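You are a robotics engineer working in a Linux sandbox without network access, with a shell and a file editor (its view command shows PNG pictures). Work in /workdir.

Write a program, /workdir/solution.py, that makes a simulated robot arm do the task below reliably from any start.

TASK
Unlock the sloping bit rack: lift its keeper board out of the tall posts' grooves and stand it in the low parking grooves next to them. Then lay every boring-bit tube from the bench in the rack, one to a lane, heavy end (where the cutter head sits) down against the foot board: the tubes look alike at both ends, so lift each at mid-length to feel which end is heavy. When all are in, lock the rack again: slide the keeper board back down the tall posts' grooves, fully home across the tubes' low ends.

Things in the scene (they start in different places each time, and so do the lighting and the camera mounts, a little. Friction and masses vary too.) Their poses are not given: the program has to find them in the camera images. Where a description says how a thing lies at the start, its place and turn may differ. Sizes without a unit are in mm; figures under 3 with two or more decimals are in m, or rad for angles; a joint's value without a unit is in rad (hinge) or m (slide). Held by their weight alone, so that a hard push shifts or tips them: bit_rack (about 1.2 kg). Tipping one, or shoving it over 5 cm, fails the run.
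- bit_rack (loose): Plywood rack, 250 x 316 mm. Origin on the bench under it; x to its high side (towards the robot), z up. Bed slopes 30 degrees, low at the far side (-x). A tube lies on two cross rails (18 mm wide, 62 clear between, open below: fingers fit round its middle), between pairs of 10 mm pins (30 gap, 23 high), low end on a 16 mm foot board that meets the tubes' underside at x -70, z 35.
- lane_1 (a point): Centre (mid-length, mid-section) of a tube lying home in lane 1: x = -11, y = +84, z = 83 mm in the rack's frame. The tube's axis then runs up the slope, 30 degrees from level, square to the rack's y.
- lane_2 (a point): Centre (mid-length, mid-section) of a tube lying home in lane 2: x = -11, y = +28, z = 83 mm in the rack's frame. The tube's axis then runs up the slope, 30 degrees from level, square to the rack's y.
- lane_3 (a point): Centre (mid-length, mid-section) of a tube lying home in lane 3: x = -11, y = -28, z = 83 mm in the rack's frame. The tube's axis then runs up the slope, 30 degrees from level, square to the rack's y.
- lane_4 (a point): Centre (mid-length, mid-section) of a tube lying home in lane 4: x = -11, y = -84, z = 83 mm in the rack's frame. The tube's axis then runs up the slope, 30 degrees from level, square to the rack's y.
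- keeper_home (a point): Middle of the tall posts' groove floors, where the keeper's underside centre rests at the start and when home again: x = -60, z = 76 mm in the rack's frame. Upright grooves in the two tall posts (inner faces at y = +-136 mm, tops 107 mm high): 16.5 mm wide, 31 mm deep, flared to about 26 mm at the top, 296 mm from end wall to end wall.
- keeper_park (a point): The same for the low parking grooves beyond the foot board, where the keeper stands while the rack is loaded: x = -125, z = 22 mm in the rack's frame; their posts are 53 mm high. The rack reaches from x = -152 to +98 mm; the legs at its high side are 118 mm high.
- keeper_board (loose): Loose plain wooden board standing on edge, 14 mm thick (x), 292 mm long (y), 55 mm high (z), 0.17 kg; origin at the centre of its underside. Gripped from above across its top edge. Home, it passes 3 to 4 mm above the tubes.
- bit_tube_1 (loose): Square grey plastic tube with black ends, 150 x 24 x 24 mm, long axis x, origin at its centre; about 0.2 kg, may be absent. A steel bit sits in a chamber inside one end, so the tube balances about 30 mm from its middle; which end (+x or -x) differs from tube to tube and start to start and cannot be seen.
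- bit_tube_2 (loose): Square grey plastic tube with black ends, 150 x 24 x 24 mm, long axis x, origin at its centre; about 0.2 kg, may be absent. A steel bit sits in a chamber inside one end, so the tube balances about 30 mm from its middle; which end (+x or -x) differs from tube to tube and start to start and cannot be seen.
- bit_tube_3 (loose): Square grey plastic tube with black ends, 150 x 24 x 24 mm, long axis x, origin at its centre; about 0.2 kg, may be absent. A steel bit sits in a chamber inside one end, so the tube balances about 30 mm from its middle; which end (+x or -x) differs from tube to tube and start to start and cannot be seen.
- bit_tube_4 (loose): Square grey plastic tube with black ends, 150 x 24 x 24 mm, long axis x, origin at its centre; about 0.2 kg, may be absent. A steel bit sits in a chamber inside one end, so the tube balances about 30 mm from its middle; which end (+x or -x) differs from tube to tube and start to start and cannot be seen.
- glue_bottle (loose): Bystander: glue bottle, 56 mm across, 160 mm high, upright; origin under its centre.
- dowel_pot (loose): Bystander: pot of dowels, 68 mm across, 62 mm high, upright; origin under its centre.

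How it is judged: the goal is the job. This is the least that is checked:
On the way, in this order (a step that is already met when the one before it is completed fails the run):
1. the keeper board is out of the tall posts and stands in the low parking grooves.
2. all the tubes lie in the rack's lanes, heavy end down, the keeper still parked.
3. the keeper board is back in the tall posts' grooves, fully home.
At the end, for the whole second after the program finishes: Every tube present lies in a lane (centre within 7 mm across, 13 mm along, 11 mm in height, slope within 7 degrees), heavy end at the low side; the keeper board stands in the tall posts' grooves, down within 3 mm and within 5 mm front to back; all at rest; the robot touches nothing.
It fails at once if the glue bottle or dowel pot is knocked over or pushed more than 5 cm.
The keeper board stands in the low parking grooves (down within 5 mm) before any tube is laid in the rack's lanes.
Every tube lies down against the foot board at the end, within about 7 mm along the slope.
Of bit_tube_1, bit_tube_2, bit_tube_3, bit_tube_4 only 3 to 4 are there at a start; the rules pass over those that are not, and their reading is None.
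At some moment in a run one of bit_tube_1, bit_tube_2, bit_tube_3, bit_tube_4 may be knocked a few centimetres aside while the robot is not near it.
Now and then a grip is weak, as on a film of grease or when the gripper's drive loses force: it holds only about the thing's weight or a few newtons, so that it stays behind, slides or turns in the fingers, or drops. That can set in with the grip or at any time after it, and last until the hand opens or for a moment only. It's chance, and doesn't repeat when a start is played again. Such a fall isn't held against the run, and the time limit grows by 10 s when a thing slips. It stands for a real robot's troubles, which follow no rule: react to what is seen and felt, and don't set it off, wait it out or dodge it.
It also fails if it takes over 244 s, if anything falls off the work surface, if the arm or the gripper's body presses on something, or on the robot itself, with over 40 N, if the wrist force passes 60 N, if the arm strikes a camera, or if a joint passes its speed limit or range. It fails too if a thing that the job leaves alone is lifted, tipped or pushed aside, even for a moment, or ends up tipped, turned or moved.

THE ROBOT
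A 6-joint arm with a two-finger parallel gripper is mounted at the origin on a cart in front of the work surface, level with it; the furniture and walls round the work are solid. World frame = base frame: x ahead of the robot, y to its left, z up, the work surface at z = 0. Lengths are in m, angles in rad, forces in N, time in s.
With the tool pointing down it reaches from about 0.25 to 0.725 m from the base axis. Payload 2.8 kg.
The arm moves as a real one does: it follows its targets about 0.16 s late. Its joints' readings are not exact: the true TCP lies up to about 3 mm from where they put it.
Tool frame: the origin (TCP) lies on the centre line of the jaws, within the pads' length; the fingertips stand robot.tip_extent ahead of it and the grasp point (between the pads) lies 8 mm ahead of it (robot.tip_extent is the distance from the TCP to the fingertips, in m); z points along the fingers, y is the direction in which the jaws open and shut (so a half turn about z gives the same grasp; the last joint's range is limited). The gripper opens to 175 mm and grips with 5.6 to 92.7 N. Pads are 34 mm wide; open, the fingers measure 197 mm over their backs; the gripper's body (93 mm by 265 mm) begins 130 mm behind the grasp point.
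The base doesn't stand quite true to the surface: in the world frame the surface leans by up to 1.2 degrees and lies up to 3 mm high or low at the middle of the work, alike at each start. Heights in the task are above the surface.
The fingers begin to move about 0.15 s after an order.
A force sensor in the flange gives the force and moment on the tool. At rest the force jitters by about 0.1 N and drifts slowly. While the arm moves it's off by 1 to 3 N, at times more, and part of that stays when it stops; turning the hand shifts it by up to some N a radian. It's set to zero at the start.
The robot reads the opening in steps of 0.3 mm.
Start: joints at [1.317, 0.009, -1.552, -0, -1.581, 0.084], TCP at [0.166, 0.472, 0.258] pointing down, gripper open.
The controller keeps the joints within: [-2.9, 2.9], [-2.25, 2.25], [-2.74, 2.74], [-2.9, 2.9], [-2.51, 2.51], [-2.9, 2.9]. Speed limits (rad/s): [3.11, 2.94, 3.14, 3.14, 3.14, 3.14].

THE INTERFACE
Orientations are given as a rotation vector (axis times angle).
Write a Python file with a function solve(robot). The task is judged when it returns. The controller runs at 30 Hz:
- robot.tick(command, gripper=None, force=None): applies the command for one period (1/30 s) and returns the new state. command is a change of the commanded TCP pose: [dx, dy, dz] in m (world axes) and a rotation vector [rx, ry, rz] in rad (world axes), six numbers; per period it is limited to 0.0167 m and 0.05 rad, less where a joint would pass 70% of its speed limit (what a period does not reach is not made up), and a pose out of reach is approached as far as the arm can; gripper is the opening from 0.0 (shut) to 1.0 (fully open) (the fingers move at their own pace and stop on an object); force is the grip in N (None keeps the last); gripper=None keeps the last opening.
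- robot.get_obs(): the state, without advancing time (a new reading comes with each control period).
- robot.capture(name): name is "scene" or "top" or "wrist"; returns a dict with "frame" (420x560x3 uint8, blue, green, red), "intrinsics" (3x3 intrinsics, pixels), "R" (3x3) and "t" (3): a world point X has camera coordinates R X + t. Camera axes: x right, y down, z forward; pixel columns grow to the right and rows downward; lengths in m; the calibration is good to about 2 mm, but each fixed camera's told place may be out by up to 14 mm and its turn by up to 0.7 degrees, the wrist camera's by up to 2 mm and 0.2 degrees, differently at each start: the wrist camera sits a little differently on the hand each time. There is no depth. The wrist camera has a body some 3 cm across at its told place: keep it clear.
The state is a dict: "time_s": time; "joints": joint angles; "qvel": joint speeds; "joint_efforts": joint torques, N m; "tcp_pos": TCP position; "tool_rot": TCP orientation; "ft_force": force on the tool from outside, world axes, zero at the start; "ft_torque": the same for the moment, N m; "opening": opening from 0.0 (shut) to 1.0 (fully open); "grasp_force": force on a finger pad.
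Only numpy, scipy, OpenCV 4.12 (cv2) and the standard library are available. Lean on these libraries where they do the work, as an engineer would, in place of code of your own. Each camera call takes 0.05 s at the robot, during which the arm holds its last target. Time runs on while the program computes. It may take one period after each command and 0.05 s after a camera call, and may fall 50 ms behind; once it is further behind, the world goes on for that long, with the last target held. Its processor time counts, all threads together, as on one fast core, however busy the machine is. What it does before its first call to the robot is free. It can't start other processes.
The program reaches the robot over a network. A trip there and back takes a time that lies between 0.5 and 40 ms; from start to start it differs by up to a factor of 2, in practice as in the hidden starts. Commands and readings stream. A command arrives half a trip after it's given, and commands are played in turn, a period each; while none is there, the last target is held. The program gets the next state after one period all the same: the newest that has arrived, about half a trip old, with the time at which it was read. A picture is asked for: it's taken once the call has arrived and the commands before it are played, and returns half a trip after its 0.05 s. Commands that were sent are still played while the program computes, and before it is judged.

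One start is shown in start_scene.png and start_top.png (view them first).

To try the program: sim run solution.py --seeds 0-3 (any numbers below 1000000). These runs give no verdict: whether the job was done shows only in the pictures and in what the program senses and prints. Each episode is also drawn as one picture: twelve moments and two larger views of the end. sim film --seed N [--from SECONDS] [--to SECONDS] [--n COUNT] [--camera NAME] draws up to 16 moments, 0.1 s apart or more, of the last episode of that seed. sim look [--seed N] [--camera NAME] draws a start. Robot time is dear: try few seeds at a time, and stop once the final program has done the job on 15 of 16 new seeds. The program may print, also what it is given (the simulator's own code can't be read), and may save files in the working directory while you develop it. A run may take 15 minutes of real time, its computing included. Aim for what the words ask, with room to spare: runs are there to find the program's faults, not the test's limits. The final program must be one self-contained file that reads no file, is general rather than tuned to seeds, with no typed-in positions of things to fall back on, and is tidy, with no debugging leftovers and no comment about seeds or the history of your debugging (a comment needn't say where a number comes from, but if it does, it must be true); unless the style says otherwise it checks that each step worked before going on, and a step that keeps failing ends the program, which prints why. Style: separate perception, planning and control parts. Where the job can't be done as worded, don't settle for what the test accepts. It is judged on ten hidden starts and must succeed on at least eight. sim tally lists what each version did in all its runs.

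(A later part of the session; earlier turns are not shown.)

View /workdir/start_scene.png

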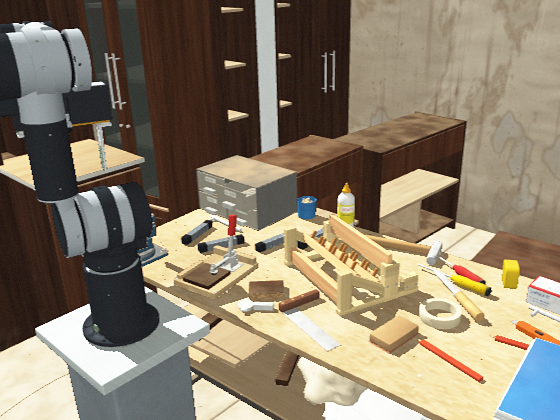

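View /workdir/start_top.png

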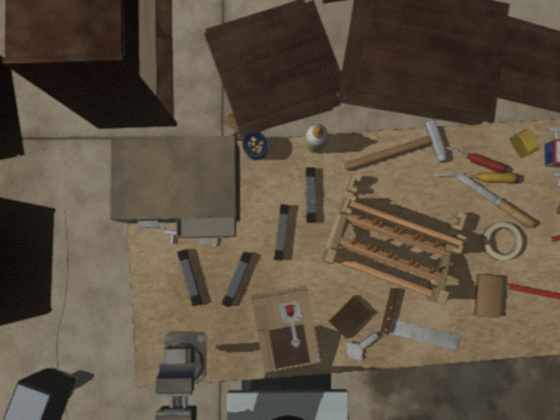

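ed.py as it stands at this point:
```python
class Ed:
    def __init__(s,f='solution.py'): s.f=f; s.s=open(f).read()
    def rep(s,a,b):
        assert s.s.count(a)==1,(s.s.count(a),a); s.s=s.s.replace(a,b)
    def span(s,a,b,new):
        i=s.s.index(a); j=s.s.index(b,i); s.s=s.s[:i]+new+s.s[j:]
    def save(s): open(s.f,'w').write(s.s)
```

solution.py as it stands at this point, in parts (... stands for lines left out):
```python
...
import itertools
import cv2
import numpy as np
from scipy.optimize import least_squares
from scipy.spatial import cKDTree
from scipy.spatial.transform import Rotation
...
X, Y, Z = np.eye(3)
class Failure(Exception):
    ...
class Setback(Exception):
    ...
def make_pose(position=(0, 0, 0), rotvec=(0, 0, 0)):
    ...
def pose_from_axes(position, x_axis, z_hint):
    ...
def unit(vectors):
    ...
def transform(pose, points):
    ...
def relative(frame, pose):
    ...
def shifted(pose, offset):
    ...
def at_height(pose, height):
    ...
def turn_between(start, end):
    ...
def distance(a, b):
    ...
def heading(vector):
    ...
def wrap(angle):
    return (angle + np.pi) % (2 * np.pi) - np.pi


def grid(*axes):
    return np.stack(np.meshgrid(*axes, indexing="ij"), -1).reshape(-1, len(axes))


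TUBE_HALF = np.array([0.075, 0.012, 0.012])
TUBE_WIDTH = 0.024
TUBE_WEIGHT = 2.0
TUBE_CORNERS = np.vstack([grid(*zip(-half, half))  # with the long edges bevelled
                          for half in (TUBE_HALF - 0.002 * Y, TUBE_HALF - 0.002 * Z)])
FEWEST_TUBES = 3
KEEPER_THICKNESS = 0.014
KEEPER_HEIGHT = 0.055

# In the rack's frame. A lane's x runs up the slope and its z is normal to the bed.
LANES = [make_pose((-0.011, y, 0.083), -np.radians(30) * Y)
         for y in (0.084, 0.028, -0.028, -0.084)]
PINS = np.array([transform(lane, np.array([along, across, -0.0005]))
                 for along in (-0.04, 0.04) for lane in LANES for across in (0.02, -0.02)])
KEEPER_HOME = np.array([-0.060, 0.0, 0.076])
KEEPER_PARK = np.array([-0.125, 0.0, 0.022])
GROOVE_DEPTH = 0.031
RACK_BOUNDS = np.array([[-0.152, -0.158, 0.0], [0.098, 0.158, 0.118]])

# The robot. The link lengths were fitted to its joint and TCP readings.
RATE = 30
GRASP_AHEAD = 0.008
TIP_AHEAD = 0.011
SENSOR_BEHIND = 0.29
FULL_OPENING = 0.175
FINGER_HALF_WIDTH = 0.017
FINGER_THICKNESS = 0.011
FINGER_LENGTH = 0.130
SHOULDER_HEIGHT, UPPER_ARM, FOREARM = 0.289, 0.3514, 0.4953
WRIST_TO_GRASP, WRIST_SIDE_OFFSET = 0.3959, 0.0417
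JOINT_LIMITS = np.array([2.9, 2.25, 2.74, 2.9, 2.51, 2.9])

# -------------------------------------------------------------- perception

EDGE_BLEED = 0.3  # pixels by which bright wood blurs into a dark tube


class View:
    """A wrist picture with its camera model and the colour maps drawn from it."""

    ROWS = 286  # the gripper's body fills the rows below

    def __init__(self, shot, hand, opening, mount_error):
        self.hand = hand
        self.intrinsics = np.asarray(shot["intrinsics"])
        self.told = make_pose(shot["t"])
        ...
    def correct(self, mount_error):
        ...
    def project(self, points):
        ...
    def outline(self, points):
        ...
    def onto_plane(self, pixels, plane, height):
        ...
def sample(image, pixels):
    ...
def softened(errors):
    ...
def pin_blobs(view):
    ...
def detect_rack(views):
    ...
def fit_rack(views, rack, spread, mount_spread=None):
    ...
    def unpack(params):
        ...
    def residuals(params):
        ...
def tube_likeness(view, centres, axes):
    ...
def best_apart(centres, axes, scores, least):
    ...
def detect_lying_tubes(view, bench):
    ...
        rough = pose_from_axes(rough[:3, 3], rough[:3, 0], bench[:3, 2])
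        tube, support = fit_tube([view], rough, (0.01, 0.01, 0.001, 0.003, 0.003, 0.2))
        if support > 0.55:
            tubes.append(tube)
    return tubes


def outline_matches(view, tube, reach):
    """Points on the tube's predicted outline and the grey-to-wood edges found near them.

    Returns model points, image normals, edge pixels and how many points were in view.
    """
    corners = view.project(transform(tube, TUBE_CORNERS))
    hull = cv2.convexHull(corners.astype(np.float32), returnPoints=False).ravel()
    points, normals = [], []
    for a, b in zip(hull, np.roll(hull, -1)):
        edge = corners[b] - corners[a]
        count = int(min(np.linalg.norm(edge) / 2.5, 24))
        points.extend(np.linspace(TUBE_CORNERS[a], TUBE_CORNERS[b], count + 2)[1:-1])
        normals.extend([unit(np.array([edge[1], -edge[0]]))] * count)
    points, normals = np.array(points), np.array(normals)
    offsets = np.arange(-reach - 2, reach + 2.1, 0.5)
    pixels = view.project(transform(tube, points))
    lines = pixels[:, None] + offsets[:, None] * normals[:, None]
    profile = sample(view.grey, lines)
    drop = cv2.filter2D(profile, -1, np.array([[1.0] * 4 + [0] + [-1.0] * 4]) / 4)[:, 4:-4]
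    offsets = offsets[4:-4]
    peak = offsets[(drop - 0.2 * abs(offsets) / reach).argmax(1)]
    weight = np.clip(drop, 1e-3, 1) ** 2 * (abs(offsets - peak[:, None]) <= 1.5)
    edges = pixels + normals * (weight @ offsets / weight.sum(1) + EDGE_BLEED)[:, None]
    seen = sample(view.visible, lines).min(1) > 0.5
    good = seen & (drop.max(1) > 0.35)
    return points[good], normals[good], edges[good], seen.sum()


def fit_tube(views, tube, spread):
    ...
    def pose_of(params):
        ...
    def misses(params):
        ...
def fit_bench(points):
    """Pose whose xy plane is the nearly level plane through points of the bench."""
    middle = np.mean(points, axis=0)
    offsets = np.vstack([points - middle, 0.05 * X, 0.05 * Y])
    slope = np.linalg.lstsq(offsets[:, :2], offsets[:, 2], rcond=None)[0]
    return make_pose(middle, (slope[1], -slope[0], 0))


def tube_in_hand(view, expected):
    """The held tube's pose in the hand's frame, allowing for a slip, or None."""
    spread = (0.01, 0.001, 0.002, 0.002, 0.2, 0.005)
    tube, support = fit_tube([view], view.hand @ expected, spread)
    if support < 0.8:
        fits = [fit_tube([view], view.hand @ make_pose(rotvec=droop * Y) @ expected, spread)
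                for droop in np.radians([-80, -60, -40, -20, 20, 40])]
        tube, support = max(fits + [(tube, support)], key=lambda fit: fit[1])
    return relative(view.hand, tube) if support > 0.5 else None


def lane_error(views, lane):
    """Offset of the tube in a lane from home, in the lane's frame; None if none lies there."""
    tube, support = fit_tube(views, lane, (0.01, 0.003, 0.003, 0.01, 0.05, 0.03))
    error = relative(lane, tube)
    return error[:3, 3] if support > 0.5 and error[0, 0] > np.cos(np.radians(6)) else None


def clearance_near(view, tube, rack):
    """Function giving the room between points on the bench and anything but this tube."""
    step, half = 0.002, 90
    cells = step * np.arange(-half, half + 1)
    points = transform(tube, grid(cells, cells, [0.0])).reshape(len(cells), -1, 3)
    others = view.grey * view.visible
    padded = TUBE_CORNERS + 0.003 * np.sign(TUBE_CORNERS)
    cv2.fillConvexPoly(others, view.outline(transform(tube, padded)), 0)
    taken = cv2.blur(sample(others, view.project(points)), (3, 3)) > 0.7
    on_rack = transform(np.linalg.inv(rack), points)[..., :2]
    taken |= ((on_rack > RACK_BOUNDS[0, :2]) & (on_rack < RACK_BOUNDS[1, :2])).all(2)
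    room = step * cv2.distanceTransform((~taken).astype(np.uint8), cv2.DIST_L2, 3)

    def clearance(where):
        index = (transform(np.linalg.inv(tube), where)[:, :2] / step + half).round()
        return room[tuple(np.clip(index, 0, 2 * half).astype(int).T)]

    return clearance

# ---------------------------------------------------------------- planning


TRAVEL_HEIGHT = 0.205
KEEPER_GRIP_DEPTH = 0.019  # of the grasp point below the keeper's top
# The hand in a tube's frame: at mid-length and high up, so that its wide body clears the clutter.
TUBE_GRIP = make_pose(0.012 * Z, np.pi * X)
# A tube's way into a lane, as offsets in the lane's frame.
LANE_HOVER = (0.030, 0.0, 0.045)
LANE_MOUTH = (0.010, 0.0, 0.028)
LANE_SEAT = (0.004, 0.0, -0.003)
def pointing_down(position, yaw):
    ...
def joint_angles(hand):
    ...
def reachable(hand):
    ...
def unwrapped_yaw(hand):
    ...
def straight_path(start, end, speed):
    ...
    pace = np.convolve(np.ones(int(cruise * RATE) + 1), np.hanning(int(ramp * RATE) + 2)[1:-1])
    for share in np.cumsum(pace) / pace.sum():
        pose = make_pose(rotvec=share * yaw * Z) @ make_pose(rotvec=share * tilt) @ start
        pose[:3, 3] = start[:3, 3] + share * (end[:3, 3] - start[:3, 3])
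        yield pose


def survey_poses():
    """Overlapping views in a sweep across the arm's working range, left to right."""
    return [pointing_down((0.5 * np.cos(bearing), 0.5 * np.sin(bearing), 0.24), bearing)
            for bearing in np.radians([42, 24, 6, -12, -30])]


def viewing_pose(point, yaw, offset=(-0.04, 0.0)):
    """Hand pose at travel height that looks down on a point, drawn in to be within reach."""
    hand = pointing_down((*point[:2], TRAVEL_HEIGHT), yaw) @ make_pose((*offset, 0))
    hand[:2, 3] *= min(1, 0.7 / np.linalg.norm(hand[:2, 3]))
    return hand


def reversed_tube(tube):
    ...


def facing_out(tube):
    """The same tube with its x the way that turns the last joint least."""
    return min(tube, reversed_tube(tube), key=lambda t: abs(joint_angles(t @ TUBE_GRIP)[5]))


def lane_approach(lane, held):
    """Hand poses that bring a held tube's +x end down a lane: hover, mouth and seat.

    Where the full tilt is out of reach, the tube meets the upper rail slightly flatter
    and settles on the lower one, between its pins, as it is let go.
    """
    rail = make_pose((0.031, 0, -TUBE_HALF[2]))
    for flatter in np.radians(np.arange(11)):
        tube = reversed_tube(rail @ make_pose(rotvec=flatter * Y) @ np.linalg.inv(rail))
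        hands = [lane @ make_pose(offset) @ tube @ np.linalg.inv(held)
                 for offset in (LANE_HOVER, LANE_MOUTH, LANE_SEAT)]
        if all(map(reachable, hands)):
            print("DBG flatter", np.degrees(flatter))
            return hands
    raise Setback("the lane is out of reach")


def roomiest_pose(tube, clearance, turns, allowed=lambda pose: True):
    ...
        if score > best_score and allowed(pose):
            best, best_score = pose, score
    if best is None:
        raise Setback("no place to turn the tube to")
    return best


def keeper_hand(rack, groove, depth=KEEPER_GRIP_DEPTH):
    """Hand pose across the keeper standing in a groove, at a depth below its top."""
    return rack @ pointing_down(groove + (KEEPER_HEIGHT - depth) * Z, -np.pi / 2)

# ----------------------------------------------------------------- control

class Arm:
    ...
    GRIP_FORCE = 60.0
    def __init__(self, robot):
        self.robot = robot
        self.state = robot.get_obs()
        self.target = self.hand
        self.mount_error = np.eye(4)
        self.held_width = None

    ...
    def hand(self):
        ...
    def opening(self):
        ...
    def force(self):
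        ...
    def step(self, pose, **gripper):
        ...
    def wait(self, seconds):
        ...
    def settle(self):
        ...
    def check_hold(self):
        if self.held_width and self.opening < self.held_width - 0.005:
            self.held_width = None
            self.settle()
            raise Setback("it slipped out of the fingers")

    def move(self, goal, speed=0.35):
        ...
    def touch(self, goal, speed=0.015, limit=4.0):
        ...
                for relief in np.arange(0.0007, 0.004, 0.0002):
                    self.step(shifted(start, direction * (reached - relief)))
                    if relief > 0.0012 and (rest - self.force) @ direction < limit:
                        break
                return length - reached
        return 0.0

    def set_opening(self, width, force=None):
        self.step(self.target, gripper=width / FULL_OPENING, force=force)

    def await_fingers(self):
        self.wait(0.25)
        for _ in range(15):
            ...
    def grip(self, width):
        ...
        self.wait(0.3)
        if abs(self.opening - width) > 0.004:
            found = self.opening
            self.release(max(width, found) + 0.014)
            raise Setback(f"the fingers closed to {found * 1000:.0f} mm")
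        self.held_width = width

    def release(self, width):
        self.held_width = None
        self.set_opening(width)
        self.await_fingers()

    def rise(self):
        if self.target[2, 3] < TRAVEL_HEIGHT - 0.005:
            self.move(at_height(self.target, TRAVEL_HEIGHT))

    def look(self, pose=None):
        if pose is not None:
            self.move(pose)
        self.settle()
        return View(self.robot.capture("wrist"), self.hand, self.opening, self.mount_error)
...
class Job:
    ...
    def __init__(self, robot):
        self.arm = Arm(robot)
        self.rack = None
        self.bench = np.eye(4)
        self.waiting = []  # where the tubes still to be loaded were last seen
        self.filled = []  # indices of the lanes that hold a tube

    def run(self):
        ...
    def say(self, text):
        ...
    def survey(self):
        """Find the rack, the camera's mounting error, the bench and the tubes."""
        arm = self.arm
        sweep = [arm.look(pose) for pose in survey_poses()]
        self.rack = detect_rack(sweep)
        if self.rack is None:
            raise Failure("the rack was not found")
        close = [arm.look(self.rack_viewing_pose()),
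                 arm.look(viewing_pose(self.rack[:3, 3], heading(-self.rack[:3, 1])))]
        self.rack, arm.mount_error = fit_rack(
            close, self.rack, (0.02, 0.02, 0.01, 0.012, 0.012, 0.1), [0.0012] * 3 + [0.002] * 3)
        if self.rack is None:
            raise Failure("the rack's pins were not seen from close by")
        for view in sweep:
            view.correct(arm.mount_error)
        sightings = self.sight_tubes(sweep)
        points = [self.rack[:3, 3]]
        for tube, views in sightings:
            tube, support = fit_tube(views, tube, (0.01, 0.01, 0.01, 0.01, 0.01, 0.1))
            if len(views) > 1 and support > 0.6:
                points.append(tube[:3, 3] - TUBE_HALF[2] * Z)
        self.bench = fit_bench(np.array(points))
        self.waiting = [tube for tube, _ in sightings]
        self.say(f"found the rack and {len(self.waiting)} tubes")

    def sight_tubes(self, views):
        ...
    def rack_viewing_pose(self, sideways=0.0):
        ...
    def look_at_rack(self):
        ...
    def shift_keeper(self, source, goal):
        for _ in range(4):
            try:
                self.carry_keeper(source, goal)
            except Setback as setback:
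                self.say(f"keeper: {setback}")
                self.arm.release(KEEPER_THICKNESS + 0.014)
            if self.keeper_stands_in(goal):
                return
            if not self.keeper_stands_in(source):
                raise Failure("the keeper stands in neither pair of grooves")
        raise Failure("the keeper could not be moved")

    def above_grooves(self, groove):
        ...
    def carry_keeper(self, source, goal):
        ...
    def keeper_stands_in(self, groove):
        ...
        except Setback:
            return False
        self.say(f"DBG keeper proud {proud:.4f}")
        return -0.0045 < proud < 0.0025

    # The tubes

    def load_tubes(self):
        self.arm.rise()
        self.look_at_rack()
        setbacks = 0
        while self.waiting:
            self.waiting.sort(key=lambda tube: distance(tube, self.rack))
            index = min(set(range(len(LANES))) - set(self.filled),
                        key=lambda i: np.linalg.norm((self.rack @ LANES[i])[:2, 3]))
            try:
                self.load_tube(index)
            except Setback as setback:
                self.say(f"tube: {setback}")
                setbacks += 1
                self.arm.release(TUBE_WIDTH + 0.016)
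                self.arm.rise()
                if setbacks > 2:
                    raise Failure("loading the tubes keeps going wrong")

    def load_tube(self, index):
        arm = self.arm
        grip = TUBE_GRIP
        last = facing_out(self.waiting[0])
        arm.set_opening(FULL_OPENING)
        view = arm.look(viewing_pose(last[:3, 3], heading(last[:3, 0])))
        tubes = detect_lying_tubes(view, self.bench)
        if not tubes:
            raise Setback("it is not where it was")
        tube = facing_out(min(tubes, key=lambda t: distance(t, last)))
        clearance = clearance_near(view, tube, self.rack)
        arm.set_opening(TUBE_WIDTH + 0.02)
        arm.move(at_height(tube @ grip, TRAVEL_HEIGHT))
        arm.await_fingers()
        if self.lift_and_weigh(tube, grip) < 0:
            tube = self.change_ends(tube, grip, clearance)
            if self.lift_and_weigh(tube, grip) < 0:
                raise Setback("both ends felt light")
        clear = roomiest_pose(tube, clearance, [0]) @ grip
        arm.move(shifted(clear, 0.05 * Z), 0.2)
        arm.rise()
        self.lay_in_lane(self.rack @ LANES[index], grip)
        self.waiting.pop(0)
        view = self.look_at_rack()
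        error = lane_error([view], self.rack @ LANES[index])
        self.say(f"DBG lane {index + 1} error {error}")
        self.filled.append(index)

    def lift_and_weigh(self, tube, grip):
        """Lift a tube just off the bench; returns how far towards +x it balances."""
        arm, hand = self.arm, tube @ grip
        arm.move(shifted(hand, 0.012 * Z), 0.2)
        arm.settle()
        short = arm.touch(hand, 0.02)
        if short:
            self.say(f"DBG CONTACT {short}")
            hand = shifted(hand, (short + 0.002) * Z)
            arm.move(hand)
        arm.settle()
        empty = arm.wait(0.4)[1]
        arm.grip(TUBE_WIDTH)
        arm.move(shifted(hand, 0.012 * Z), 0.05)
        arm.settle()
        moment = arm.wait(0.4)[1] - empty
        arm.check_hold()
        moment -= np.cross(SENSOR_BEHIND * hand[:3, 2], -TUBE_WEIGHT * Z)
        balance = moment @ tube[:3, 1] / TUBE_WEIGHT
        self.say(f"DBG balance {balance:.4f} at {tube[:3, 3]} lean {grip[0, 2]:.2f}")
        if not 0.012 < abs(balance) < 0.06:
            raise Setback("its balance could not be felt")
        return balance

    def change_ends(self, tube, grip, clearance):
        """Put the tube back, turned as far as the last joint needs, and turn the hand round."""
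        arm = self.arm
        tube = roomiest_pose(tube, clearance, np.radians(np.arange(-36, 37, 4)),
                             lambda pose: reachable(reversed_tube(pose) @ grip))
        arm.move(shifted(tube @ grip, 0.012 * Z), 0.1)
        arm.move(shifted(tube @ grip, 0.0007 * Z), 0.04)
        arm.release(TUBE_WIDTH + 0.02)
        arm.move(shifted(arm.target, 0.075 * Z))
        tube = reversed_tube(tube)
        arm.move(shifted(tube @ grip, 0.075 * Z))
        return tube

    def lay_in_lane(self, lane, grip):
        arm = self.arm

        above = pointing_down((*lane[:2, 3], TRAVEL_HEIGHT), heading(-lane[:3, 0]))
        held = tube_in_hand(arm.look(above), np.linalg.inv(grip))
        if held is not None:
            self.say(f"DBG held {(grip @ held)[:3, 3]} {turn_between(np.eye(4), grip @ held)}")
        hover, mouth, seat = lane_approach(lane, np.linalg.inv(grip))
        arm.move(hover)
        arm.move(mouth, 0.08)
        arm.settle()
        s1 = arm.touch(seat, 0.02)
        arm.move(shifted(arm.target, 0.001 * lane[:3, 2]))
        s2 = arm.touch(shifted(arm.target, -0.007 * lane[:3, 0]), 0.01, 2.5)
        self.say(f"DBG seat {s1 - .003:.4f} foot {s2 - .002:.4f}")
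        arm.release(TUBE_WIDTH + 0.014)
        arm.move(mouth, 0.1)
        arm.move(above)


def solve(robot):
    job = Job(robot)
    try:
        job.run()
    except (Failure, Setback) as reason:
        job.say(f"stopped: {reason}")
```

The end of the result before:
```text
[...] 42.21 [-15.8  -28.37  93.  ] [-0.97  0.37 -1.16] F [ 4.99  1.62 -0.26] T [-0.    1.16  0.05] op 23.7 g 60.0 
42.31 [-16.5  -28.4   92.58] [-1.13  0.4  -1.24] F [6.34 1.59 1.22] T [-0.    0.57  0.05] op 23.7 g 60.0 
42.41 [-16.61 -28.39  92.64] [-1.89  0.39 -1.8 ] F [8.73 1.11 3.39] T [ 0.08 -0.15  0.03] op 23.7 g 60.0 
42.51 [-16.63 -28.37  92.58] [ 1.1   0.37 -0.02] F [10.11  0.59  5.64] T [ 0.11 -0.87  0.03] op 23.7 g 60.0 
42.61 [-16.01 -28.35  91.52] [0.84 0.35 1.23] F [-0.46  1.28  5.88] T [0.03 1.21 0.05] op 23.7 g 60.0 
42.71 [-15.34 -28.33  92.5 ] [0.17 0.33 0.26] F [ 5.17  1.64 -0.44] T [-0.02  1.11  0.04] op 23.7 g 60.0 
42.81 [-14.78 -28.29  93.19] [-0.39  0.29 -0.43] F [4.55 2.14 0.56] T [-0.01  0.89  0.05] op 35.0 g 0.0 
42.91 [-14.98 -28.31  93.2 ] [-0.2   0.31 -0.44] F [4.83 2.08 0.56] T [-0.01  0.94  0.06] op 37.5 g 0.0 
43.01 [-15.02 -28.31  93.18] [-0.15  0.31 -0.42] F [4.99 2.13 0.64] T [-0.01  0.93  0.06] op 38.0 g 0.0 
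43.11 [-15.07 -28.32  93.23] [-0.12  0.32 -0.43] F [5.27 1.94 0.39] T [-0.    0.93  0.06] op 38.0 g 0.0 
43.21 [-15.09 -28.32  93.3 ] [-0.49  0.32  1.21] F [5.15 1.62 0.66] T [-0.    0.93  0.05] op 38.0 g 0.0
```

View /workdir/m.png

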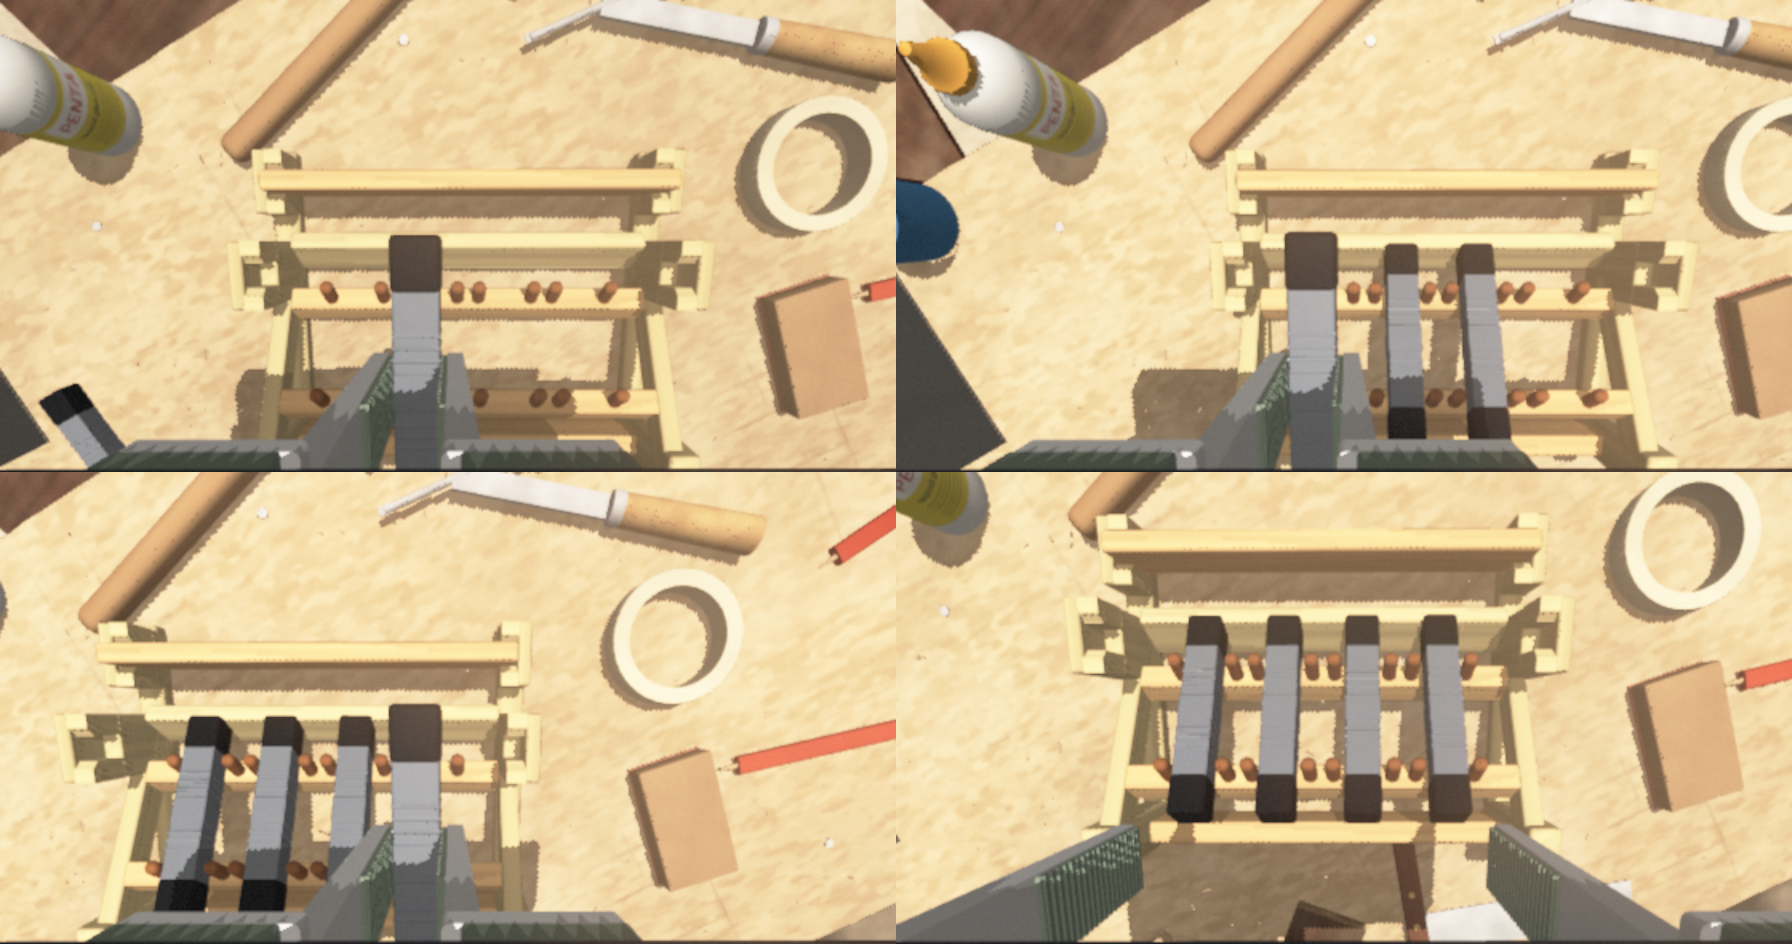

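```bash
cd /workdir; python3 - <<'E'
from ed import Ed
e=Ed()
e.rep('''RACK_BOUNDS = np.array([[-0.152, -0.158, 0.0], [0.098, 0.158, 0.118]])
''','''RACK_BOUNDS = np.array([[-0.152, -0.158], [0.098, 0.158]])


def rack_points():
    """Points filling the rack's timbers, its pins and the parked keeper, in its frame."""
    def boxes(*corners_mm):
        return np.vstack([box_points(*np.array(corners) / 1000) for corners in corners_mm])

    upright = boxes(((-152, 130, 0), (98, 158, 14)),  # skid
                    ((-82, 136, 0), (-38, 158, 107)),  # tall post
                    ((-147, 136, 0), (-103, 158, 53)),  # parking post
                    ((62, 130, 0), (94, 154, 118)),  # leg
                    ((68, 0, 10), (84, 130, 60)),  # stretcher
                    ((-132, 0, 22), (-118, 146, 77)))  # keeper
    sloping = boxes(((-49, 0, -28), (-31, 130, -12)),  # lower rail
                    ((31, 0, -28), (49, 130, -12)),  # upper rail
                    ((-91, 0, -28), (-75, 130, 12)),  # foot board
                    ((-70, 128, -40), (80, 140, -12)))  # side beam
    half = np.vstack([upright, transform(shifted(LANES[0], -0.084 * Y), sloping)])
    pins = [PINS + height * LANES[0][:3, 2] for height in (-0.005, 0.003, 0.01)]
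    return np.vstack([half, half * (1, -1, 1), *pins])

''')
e.rep('''TUBE_HALF = np''','''def box_points(low, high, step=0.005):
    return grid(*[np.linspace(a, b, int((b - a) / step) + 2) for a, b in zip(low, high)])


TUBE_HALF = np''')
e.rep('RACK_BOUNDS[0, :2]','RACK_BOUNDS[0]');e.rep('RACK_BOUNDS[1, :2]','RACK_BOUNDS[1]')
e.rep('ROWS = 286','ROWS = 274')
e.rep('''def outline_matches(''','''def detect_stray_tube(views, spot, known):
    """Pose of a tube in any attitude near a spot, other than the known ones, or None."""
    around = np.arange(-0.17, 0.171, 0.007)
    centres = grid(spot[0] + around, spot[1] + around, np.arange(0.012, 0.17, 0.008))
    sightings = np.zeros(len(centres))
    for view in views:
        pixels = view.project(centres)[:, None]
        seen = sample(view.visible, pixels)[:, 0] > 0.5
        keep = ~seen | (sample(cv2.blur(view.grey, (11, 11)), pixels)[:, 0] > 0.8)
        centres, sightings = centres[keep], (sightings + seen)[keep]
    centres = centres[sightings >= 3]
    for tube in known:
        centres = centres[(abs(transform(np.linalg.inv(tube), centres)) > TUBE_HALF + 0.004).any(1)]
    if not len(centres):
        return None
    centres = centres[::len(centres) // 1500 + 1]
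    rises = np.linspace(0, 1, 260, endpoint=False)
    turns = np.arange(len(rises)) * np.pi * (3 - np.sqrt(5))
    spiral = np.c_[np.sqrt(1 - rises ** 2)[:, None] * np.c_[np.cos(turns), np.sin(turns)], rises]
    centres, axes = np.repeat(centres, len(spiral), axis=0), np.tile(spiral, (len(centres), 1))
    above_bench = centres[:, 2] > TUBE_HALF[0] * axes[:, 2] - 0.005
    centres, axes = centres[above_bench], axes[above_bench]
    scores = np.zeros(len(centres))
    for count, view in enumerate(views, 1):
        scores += np.nan_to_num(tube_likeness(view, centres, axes), nan=0.3)
        keep = scores >= min(0.15 * count, scores.max())
        centres, axes, scores = centres[keep], axes[keep], scores[keep]
    best, best_support = None, 0.5
    for rough in best_apart(centres, axes, scores / len(views), 0.3)[:4]:
        for roll in (0, 0.5, -0.5):
            tube, support = fit_tube(views, rough @ make_pose(rotvec=roll * X),
                                     (0.01, 0.01, 0.01, 0.3, 0.2, 0.2))
            if support > best_support and all(distance(tube, other) > 0.015 for other in known):
                best, best_support = tube, support
    return best


def outline_matches(''')
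e.span('def lane_error(','def clearance_near','''def lies_home(view, lane):
    """Whether a tube lies on both rails of a lane, down against the foot board."""
    tube, support = fit_tube([view], lane, (0.01, 0.003, 0.003, 0.01, 0.05, 0.03))
    error = relative(lane, tube)
    print("DBG lane", error[:3, 3], error[:3, 0], round(support, 2))
    return support > 0.5 and abs(error[:3, 3]).max() < 0.006 and abs(error[1:3, 0]).max() < 0.1


''')
e.rep('''def keeper_hand(''','''def hand_points(opening):
    """Points on the two fingers and on the underside of the body, in the hand's frame."""
    finger = box_points((-FINGER_HALF_WIDTH, opening / 2, -0.09),
                        (FINGER_HALF_WIDTH, opening / 2 + FINGER_THICKNESS, TIP_AHEAD), 0.012)
    body = grid((-0.06, 0, 0.03), np.linspace(-0.132, 0.132, 13), [-FINGER_LENGTH])
    return np.vstack([finger, finger * (1, -1, 1), body])


def opening_for(hand, obstacles):
    """The widest useful opening with which the hand fits among obstacle points, or None."""
    for opening in TUBE_WIDTH + np.array([0.02, 0.013, 0.007]):
        gaps = obstacles.query(transform(hand, hand_points(opening)), distance_upper_bound=0.01)[0]
        if gaps.min() > 0.004:
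            return opening
    return None


def rescue_grips(tube, obstacles):
    """Free, reachable (hand, opening) grips on an awkward tube, most upright and central first."""
    grips = []
    for jaws in (tube[:3, 1], -tube[:3, 1], tube[:3, 2], -tube[:3, 2]):
        if abs(jaws[2]) > 0.72:
            continue
        level = unit(np.cross(tube[:3, 0], Z)) if abs(tube[2, 0]) < 0.8 else jaws
        jaws = unit(jaws + 2 * level * np.sign(level @ jaws))
        forward = unit(np.cross(Z, jaws))
        face = unit(np.cross(tube[:3, 0], jaws))
        for along, lean in itertools.product(np.linspace(-0.06, 0.06, 9), (0, 0.3, -0.3)):
            point = transform(tube, along * X) + 0.004 * face * face[2]
            point[2] = max(point[2], tube[2, 3] + along * tube[2, 0], 0.025)
            hand = (pose_from_axes(point, forward, np.cross(forward, jaws))
                    @ make_pose(rotvec=lean * Y))
            opening = reachable(hand) and opening_for(hand, obstacles)
            if opening and transform(np.linalg.inv(hand) @ tube, TUBE_CORNERS)[:, 2].min() > -0.06:
                cost = (np.arccos(np.clip(-hand[2, 2], -1, 1)) + 4 * abs(along) - 20 * opening
                        + 0.03 * abs(joint_angles(hand)[5]))
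                grips.append((cost, hand, opening))
    return [grip[1:] for grip in sorted(grips, key=lambda grip: grip[0])]


def laying_down(place, held):
    """Hand poses that stand a held tube's lower end on the bench and let it pivot down flat."""
    if held[2, 0] < 0:
        held = reversed_tube(held)
    sense = 1 if held[0, 0] >= 0 else -1
    place = facing_out(place)
    droop = np.arcsin(np.clip(held[2, 0], 0, 1))
    arm_length = TUBE_HALF[0] + held[:3, 3] @ held[:3, 0]
    steepest = min(droop, np.radians(65))
    hands = []
    for share in np.linspace(1, 0, 2 + int(steepest / 0.45)):
        slope = share * steepest
        point = (sense * (TUBE_HALF[0] - arm_length * np.cos(slope)), 0,
                 max(arm_length * np.sin(slope), TUBE_GRIP[2, 3] + 0.002))
        lean = -sense * share * (droop - steepest)
        hands.append(place @ make_pose(point, lean * Y) @ make_pose(rotvec=np.pi * X))
    return hands


def keeper_hand(''')
e.rep('''    def rise(self):
        if self.target[2, 3] < TRAVEL_HEIGHT - 0.005:
            self.move(at_height(self.target, TRAVEL_HEIGHT))
''','''    def rise(self, height=TRAVEL_HEIGHT):
        """Go straight up, bringing the hand upright on the way."""
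        if self.target[2, 3] < height - 0.005:
            self.move(pointing_down((*self.target[:2, 3], height), unwrapped_yaw(self.target)))
''')
e.rep('''        self.filled = []''','''        self.places = []  # where the tubes lay at first: room to put one down
        self.filled = []''')
e.rep('''        self.say(f"found the rack''','''        self.places = list(self.waiting)
        self.say(f"found the rack''')
e.span('    def load_tubes(','def solve(','''    def load_tubes(self):
        self.arm.rise()
        self.look_at_rack()
        self.waiting.sort(key=lambda tube: distance(tube, self.rack))
        setbacks = 0
        while self.waiting or self.find_remaining_tubes():
            try:
                self.load_next_tube()
            except Setback as setback:
                self.say(f"tube: {setback}")
                setbacks += 1
                if setbacks > 7:
                    raise Failure("loading the tubes keeps going wrong") from setback
                self.clear_hand()

    def find_remaining_tubes(self):
        """Sweep the bench for tubes that were overlooked; returns whether there are any."""
        if len(self.filled) == len(LANES):
            return False
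        self.arm.set_opening(FULL_OPENING)
        views = [self.arm.look(pose) for pose in survey_poses(0.45, (-33, -15, 3, 21, 39))]
        self.waiting = [tube for tube, _ in self.sight_tubes(views)]
        if not self.waiting and len(self.filled) < max(FEWEST_TUBES, len(self.places)):
            tube = self.search_around(self.rack[:3, 3])
            if tube is None:
                raise Failure("a tube is missing")
            self.waiting = [tube]
        return bool(self.waiting)

    def other_tubes(self):
        return self.waiting[1:] + [self.rack @ LANES[index] for index in self.filled]

    def obstacles(self):
        tube = box_points(-TUBE_HALF, TUBE_HALF)
        return cKDTree(np.vstack([transform(self.rack, rack_points())]
                                 + [transform(other, tube) for other in self.other_tubes()]))

    def load_next_tube(self):
        arm = self.arm
        last = self.waiting[0]
        level = facing_out(make_pose(last[:3, 3], heading(last[:3, 0]) * Z))
        arm.set_opening(FULL_OPENING)
        view = arm.look(viewing_pose(last[:3, 3], heading(level[:3, 0])))
        tubes = [facing_out(tube) for tube in detect_lying_tubes(view, self.bench)
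                 if distance(tube, last) < 0.12
                 and all(distance(tube, other) > 0.018 for other in self.other_tubes())]
        tube = min(tubes, key=lambda tube: distance(tube, last), default=None)
        if tube is None:
            tube = self.search_around(last[:3, 3])
            if tube is None:
                self.waiting.pop(0)
                raise Setback("it is not where it was last seen")
        self.waiting[0] = tube
        hand = tube @ TUBE_GRIP
        opening = tubes and reachable(hand) and opening_for(hand, self.obstacles())
        if not opening:
            self.rescue(tube)
            raise Setback("it lay awkwardly and was moved to a free place")
        self.pick_up(tube, opening, clearance_near(view, tube, self.rack))
        index = max(set(range(len(LANES))) - set(self.filled))
        self.lay_in_lane(self.rack @ LANES[index])
        self.filled.append(index)
        self.waiting.pop(0)
        self.check_lanes()
        self.say(f"tube laid in lane {index + 1}")

    def check_lanes(self):
        view = self.look_at_rack()
        wrong = [index for index in self.filled if not lies_home(view, self.rack @ LANES[index])]
        if wrong:
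            view = self.arm.look(self.rack_viewing_pose(LANES[wrong[0]][1, 3]))
            wrong = [index for index in wrong if not lies_home(view, self.rack @ LANES[index])]
        if wrong:
            self.filled.remove(wrong[-1])
            self.waiting.insert(0, self.rack @ LANES[wrong[-1]])
            raise Setback(f"it does not lie home in lane {wrong[-1] + 1}")

    def pick_up(self, tube, opening, clearance):
        """Take a tube from the bench so that its heavy end is on the camera's side."""
        arm = self.arm
        arm.set_opening(opening)
        arm.move(at_height(tube @ TUBE_GRIP, TRAVEL_HEIGHT))
        if self.lift_and_weigh(tube) < 0:
            tube = self.change_ends(tube, opening, clearance)
            if self.lift_and_weigh(tube) < 0:
                raise Setback("both ends felt light")
        arm.move(shifted(roomiest_pose(tube, clearance, [0]) @ TUBE_GRIP, 0.05 * Z), 0.2)
        arm.rise()

    def lift_and_weigh(self, tube):
        """Lift a tube just off the bench; returns how far towards +x it balances."""
        arm, hand = self.arm, tube @ TUBE_GRIP
        arm.move(shifted(hand, 0.04 * Z))
        arm.move(shifted(hand, 0.012 * Z), 0.06)
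        arm.reach_down(hand)
        empty = arm.wait(0.3)[1]
        arm.grip(TUBE_WIDTH)
        arm.move(shifted(arm.target, 0.012 * Z), 0.05)
        arm.settle()
        moment = arm.wait(0.3)[1] - empty
        arm.check_hold()
        moment -= np.cross(SENSOR_BEHIND * hand[:3, 2], -TUBE_WEIGHT * Z)
        balance = moment @ tube[:3, 1] / TUBE_WEIGHT
        self.say(f"DBG balance {balance:.4f} at {tube[:3, 3]}")
        if not 0.015 < abs(balance) < 0.06:
            raise Setback("its balance could not be felt")
        return balance

    def change_ends(self, tube, opening, clearance):
        """Put the tube back, turned as far as the last joint needs, and turn the hand round."""
        arm = self.arm
        tube = roomiest_pose(tube, clearance, np.radians(np.arange(-36, 37, 4)),
                             lambda pose: reachable(reversed_tube(pose) @ TUBE_GRIP))
        self.waiting[0] = tube
        arm.move(shifted(tube @ TUBE_GRIP, 0.012 * Z), 0.1)
        arm.touch(tube @ TUBE_GRIP, 0.025)
        arm.release(opening)
        arm.move(shifted(arm.target, 0.075 * Z))
        tube = reversed_tube(tube)
        arm.move(shifted(tube @ TUBE_GRIP, 0.075 * Z))
        return tube

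    def lay_in_lane(self, lane):
        arm = self.arm
        above = pointing_down((*lane[:2, 3], TRAVEL_HEIGHT), heading(-lane[:3, 0]))
        held = tube_in_hand(arm.look(above), np.linalg.inv(TUBE_GRIP))
        if held is None:
            raise Setback("it is not seen in the hand")
        slip = TUBE_GRIP @ held
        self.say(f"DBG held {slip[:3, 3]} {turn_between(np.eye(4), slip)}")
        if abs(slip[0, 3]) > 0.008 or abs(slip[2, 0]) > 0.2:
            raise Setback("it has shifted in the fingers")
        hover, mouth, seat = lane_approach(lane, shifted(TUBE_GRIP, -slip[0, 3] * X))
        arm.move(hover)
        arm.move(mouth, 0.08)
        arm.settle()
        try:
            s1 = arm.touch(seat, 0.025)
            arm.move(shifted(arm.target, 0.001 * lane[:3, 2]))
            s2 = arm.touch(shifted(arm.target, -0.01 * lane[:3, 0]), 0.01, 2.5)
            self.say(f"DBG seat {s1 - .003:.4f} foot {s2 - .006:.4f}")
        except Setback as setback:
            self.say(f"tube: {setback}, just above its lane")
        arm.release(TUBE_WIDTH + 0.014)
        arm.move(mouth, 0.1)
        arm.rise()

    # Recovery

    def clear_hand(self):
        """After a setback: put down what is still held, and note where to look for the tube."""
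        arm = self.arm
        try:
            if arm.held_width and arm.target[2, 3] > 0.06:
                arm.rise()
                held = tube_in_hand(arm.look(), np.linalg.inv(TUBE_GRIP))
                arm.check_hold()
                hanging = make_pose(rotvec=-np.radians(80) * Y)
                self.put_down(hanging if held is None else held)
            elif arm.held_width:
                arm.touch(at_height(arm.target, (self.waiting[0] @ TUBE_GRIP)[2, 3]), 0.025)
        except Setback as setback:
            self.say(f"tube: {setback}")
        if arm.lost_at is not None:
            self.waiting[0], arm.lost_at = arm.lost_at, None
        arm.release(max(arm.opening, TUBE_WIDTH + 0.014))
        arm.rise()

    def search_around(self, spot):
        """Find the wanted tube near a spot, however it lies, from four viewpoints."""
        self.arm.set_opening(FULL_OPENING)
        offsets = (-0.07, -0.07), (-0.07, 0.05), (0.01, 0.05), (0.01, -0.07)
        views = [self.arm.look(shifted(viewing_pose(spot, heading(spot), offset), 0.04 * Z))
                 for offset in offsets]
        return detect_stray_tube(views, spot, self.other_tubes())

    def rescue(self, tube):
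        """Move a tube that cannot be gripped as usual to a free place on the bench."""
        arm = self.arm
        grips = rescue_grips(tube, self.obstacles())
        if not grips:
            raise Failure("a tube lies where the fingers cannot get at it")
        hand, opening = grips[min(2 * self.failed_rescues, len(grips) - 1)]
        self.say(f"DBG rescue {relative(self.rack, tube)[:3].T} {relative(tube, hand)[:3, 3]} {opening}")
        self.failed_rescues += 1
        near = hand @ make_pose(-0.035 * Z)
        arm.set_opening(opening)
        arm.move(at_height(near, max(near[2, 3], TRAVEL_HEIGHT)))
        arm.move(near, 0.15)
        arm.reach_down(hand)
        arm.grip(TUBE_WIDTH)
        held = relative(arm.target, tube)
        way_out = tube[:3, 0] * np.sign(tube[2, 0]) if abs(tube[2, 0]) > 0.7 else Z
        arm.move(shifted(arm.target, 0.05 * way_out), 0.06)
        arm.rise(TRAVEL_HEIGHT + max(transform(held, TUBE_CORNERS)[:, 2].max() - 0.05, 0))
        self.put_down(held)
        self.failed_rescues = 0

    def put_down(self, held):
        """Lay the held tube, however it hangs, in the roomiest place that a tube has left."""
        arm, obstacles = self.arm, self.obstacles()
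        spine = np.outer(np.linspace(-1, 1, 7), TUBE_HALF * X)
        place = max(self.places, key=lambda pose: obstacles.query(transform(pose, spine))[0].min())
        first, *rest = laying_down(place, held)
        arm.move(pointing_down((*first[:2, 3], arm.target[2, 3]), unwrapped_yaw(first)))
        arm.move(at_height(first, max(first[2, 3] + 0.025, 0.1)), 0.2)
        arm.settle()
        self.waiting[0] = place
        arm.touch(at_height(first, rest[-1][2, 3]), 0.035)
        arm.loosen()
        for hand in rest:
            if hand[2, 3] < arm.target[2, 3]:
                arm.move(hand, 0.08)
        arm.release(TUBE_WIDTH + 0.014)


''')
e.rep('''lanes that hold a tube
''','''lanes that hold a tube
        self.failed_rescues = 0
''')
e.rep('def lane_approach(lane, held)','def lane_approach(lane, grip)');e.rep('@ tube @ np.linalg.inv(held)','@ tube @ grip')
e.span('def survey_poses','def viewing_pose','''def survey_poses(radius, bearings_in_degrees):
    """Overlapping views in a sweep across the arm's working range."""
    return [make_pose(rotvec=bearing * Z) @ pointing_down((radius, 0, 0.24), 0)
            for bearing in np.radians(bearings_in_degrees)]


''')
e.rep('survey_poses()]','survey_poses(0.48, (44, 28, 12, -4, -26))]')
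e.rep('''        self.held_width = None

    @property
    def hand''','''        self.held_width = None
        self.lost_at = None  # the hand's pose when something last slipped out of it

    @property
    def hand''')
e.rep('''            self.held_width = None
            self.settle()''','''            self.held_width, self.lost_at = None, self.hand
            self.settle()''')
e.rep('''    def set_opening(''','''    def reach_down(self, hand):
        """Feel the last of the way to a grip; a contact right at the end only raises the grip."""
        short = self.touch(hand, 0.025, 5.0)
        if short:
            print("DBG CONTACT", short)
            self.move(hand @ make_pose(-(short + 0.002) * Z))
        if short > 0.004:
            raise Setback("the way to the grip is blocked")
        self.settle()

    def set_opening(''')
e.rep('''    def release(''','''    def loosen(self):
        """Hold so lightly that the thing may pivot or slide out."""
        self.held_width = None
        self.set_opening(TUBE_WIDTH - 0.002, force=6)
        self.wait(0.2)

    def release(''')
e.rep('''                self.say(f"keeper: {setback}")
''','''                self.say(f"keeper: {setback}")
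                self.arm.lost_at = None
''')
e.rep('''self.waiting = [tube for tube, _ in sightings]
''','''self.waiting = [resting_on(self.bench, tube) for tube, _ in sightings]
''')
e.rep('''def tube_in_hand(''','''def resting_on(bench, tube):
    """The tube's pose brought down flat on the bench."""
    local = relative(bench, tube)
    return bench @ make_pose((*local[:2, 3], TUBE_HALF[2]), heading(local[:3, 0]) * Z)


def tube_in_hand(''')
e.rep('TRAVEL_HEIGHT = 0.205','TRAVEL_HEIGHT = 0.21')
e.save()
E
cat > off2.py <<'E'
import pickle,time,solution as S
from solution import *
np.set_printoptions(precision=4,suppress=True,linewidth=170)
L,P,rack,bench=pickle.load(open('d/533_266.pk','rb'))
V=[View(*p[:3],P[-1][3]) for p in P]
for bl,bv in((.3,.002),(.6,.002),(.6,.0015),(.8,.0012)):
    S.EDGE_BLEED=bl;S.TUBE_CORNERS=np.vstack([grid(*zip(-h,h)) for h in (TUBE_HALF-bv*Y,TUBE_HALF-bv*Z)]);print(bl,bv)
    print([ (TUBE_GRIP@tube_in_hand(V[i],np.linalg.inv(TUBE_GRIP)))[[0,2],[3,0]] for i in(9,12,15,18)])
    for l in LANES[:2]: lies_home(V[19],rack@l)
    j=Job.__new__(Job);j.bench=np.eye(4)
    print([np.r_[(f:=fit_tube(vs,t,(0.01,)*5+(.1,)))[0][2,3],f[1],len(vs)] for t,vs in j.sight_tubes(V[:5])])
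I=[]
for i in(6,7):
    im=cv2.resize(P[i][0]['frame'][:295],None,fx=2.5,fy=2.5)
    for u in V[i].project(transform(rack,rack_points()))[::3]: cv2.circle(im,tuple((u*2.5+.75).astype(int)),0,(255,0,0))
    I.append(im)
cv2.imwrite('m.png',np.vstack(I))
E
python3 off2.py
```

View /workdir/m.png

```text
0.3 0.002
[array([-0.0024, -0.1014]), array([-0.0024, -0.0921]), array([-0.001 , -0.0901]), array([-0.0007, -0.0662])]
DBG lane [-0.0024  0.0005 -0.0019] [ 0.9992 -0.0137  0.0388] 0.93
DBG lane [-0.0021 -0.0004 -0.0017] [ 0.9992 -0.0057  0.0406] 1.0
[array([0.0049, 1.    , 1.    ]), array([0.0094, 1.    , 2.    ]), array([0.0117, 0.9593, 3.    ]), array([0.0126, 0.9661, 4.    ])]
0.6 0.002
[array([-0.0021, -0.0641]), array([-0.002 , -0.0557]), array([-0.0006, -0.0512]), array([-0.0004, -0.0394])]
DBG lane [-0.0019  0.0004 -0.0012] [ 0.9993 -0.0126  0.0341] 0.96
DBG lane [-0.0016 -0.0004 -0.001 ] [ 0.9993 -0.0055  0.0362] 1.0
[array([0.0077, 1.    , 1.    ]), array([0.01, 1.  , 2.  ]), array([0.012 , 0.9593, 3.    ]), array([0.0127, 0.9746, 4.    ])]
0.6 0.0015
[array([-0.002 , -0.0683]), array([-0.002 , -0.0589]), array([-0.0006, -0.0552]), array([-0.0004, -0.0437])]
DBG lane [-0.002   0.0004 -0.0014] [ 0.9993 -0.0133  0.0336] 0.93
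DBG lane [-0.0016 -0.0004 -0.001 ] [ 0.9993 -0.0056  0.036 ] 1.0
[array([0.0075, 1.    , 1.    ]), array([0.0099, 1.    , 2.    ]), array([0.0119, 0.9595, 3.    ]), array([0.0127, 0.9791, 4.    ])]
0.8 0.0012
[array([-0.0018, -0.0494]), array([-0.0017, -0.0395]), array([-0.0003, -0.0364]), array([-0.0001, -0.0269])]
DBG lane [-0.0018  0.0004 -0.0011] [ 0.9994 -0.0124  0.0311] 0.93
DBG lane [-0.0013 -0.0004 -0.0006] [ 0.9994 -0.0056  0.0336] 1.0
[array([0.0093, 1.    , 1.    ]), array([0.0102, 1.    , 2.    ]), array([0.012 , 0.9545, 3.    ]), array([0.0127, 0.9793, 4.    ])]
```

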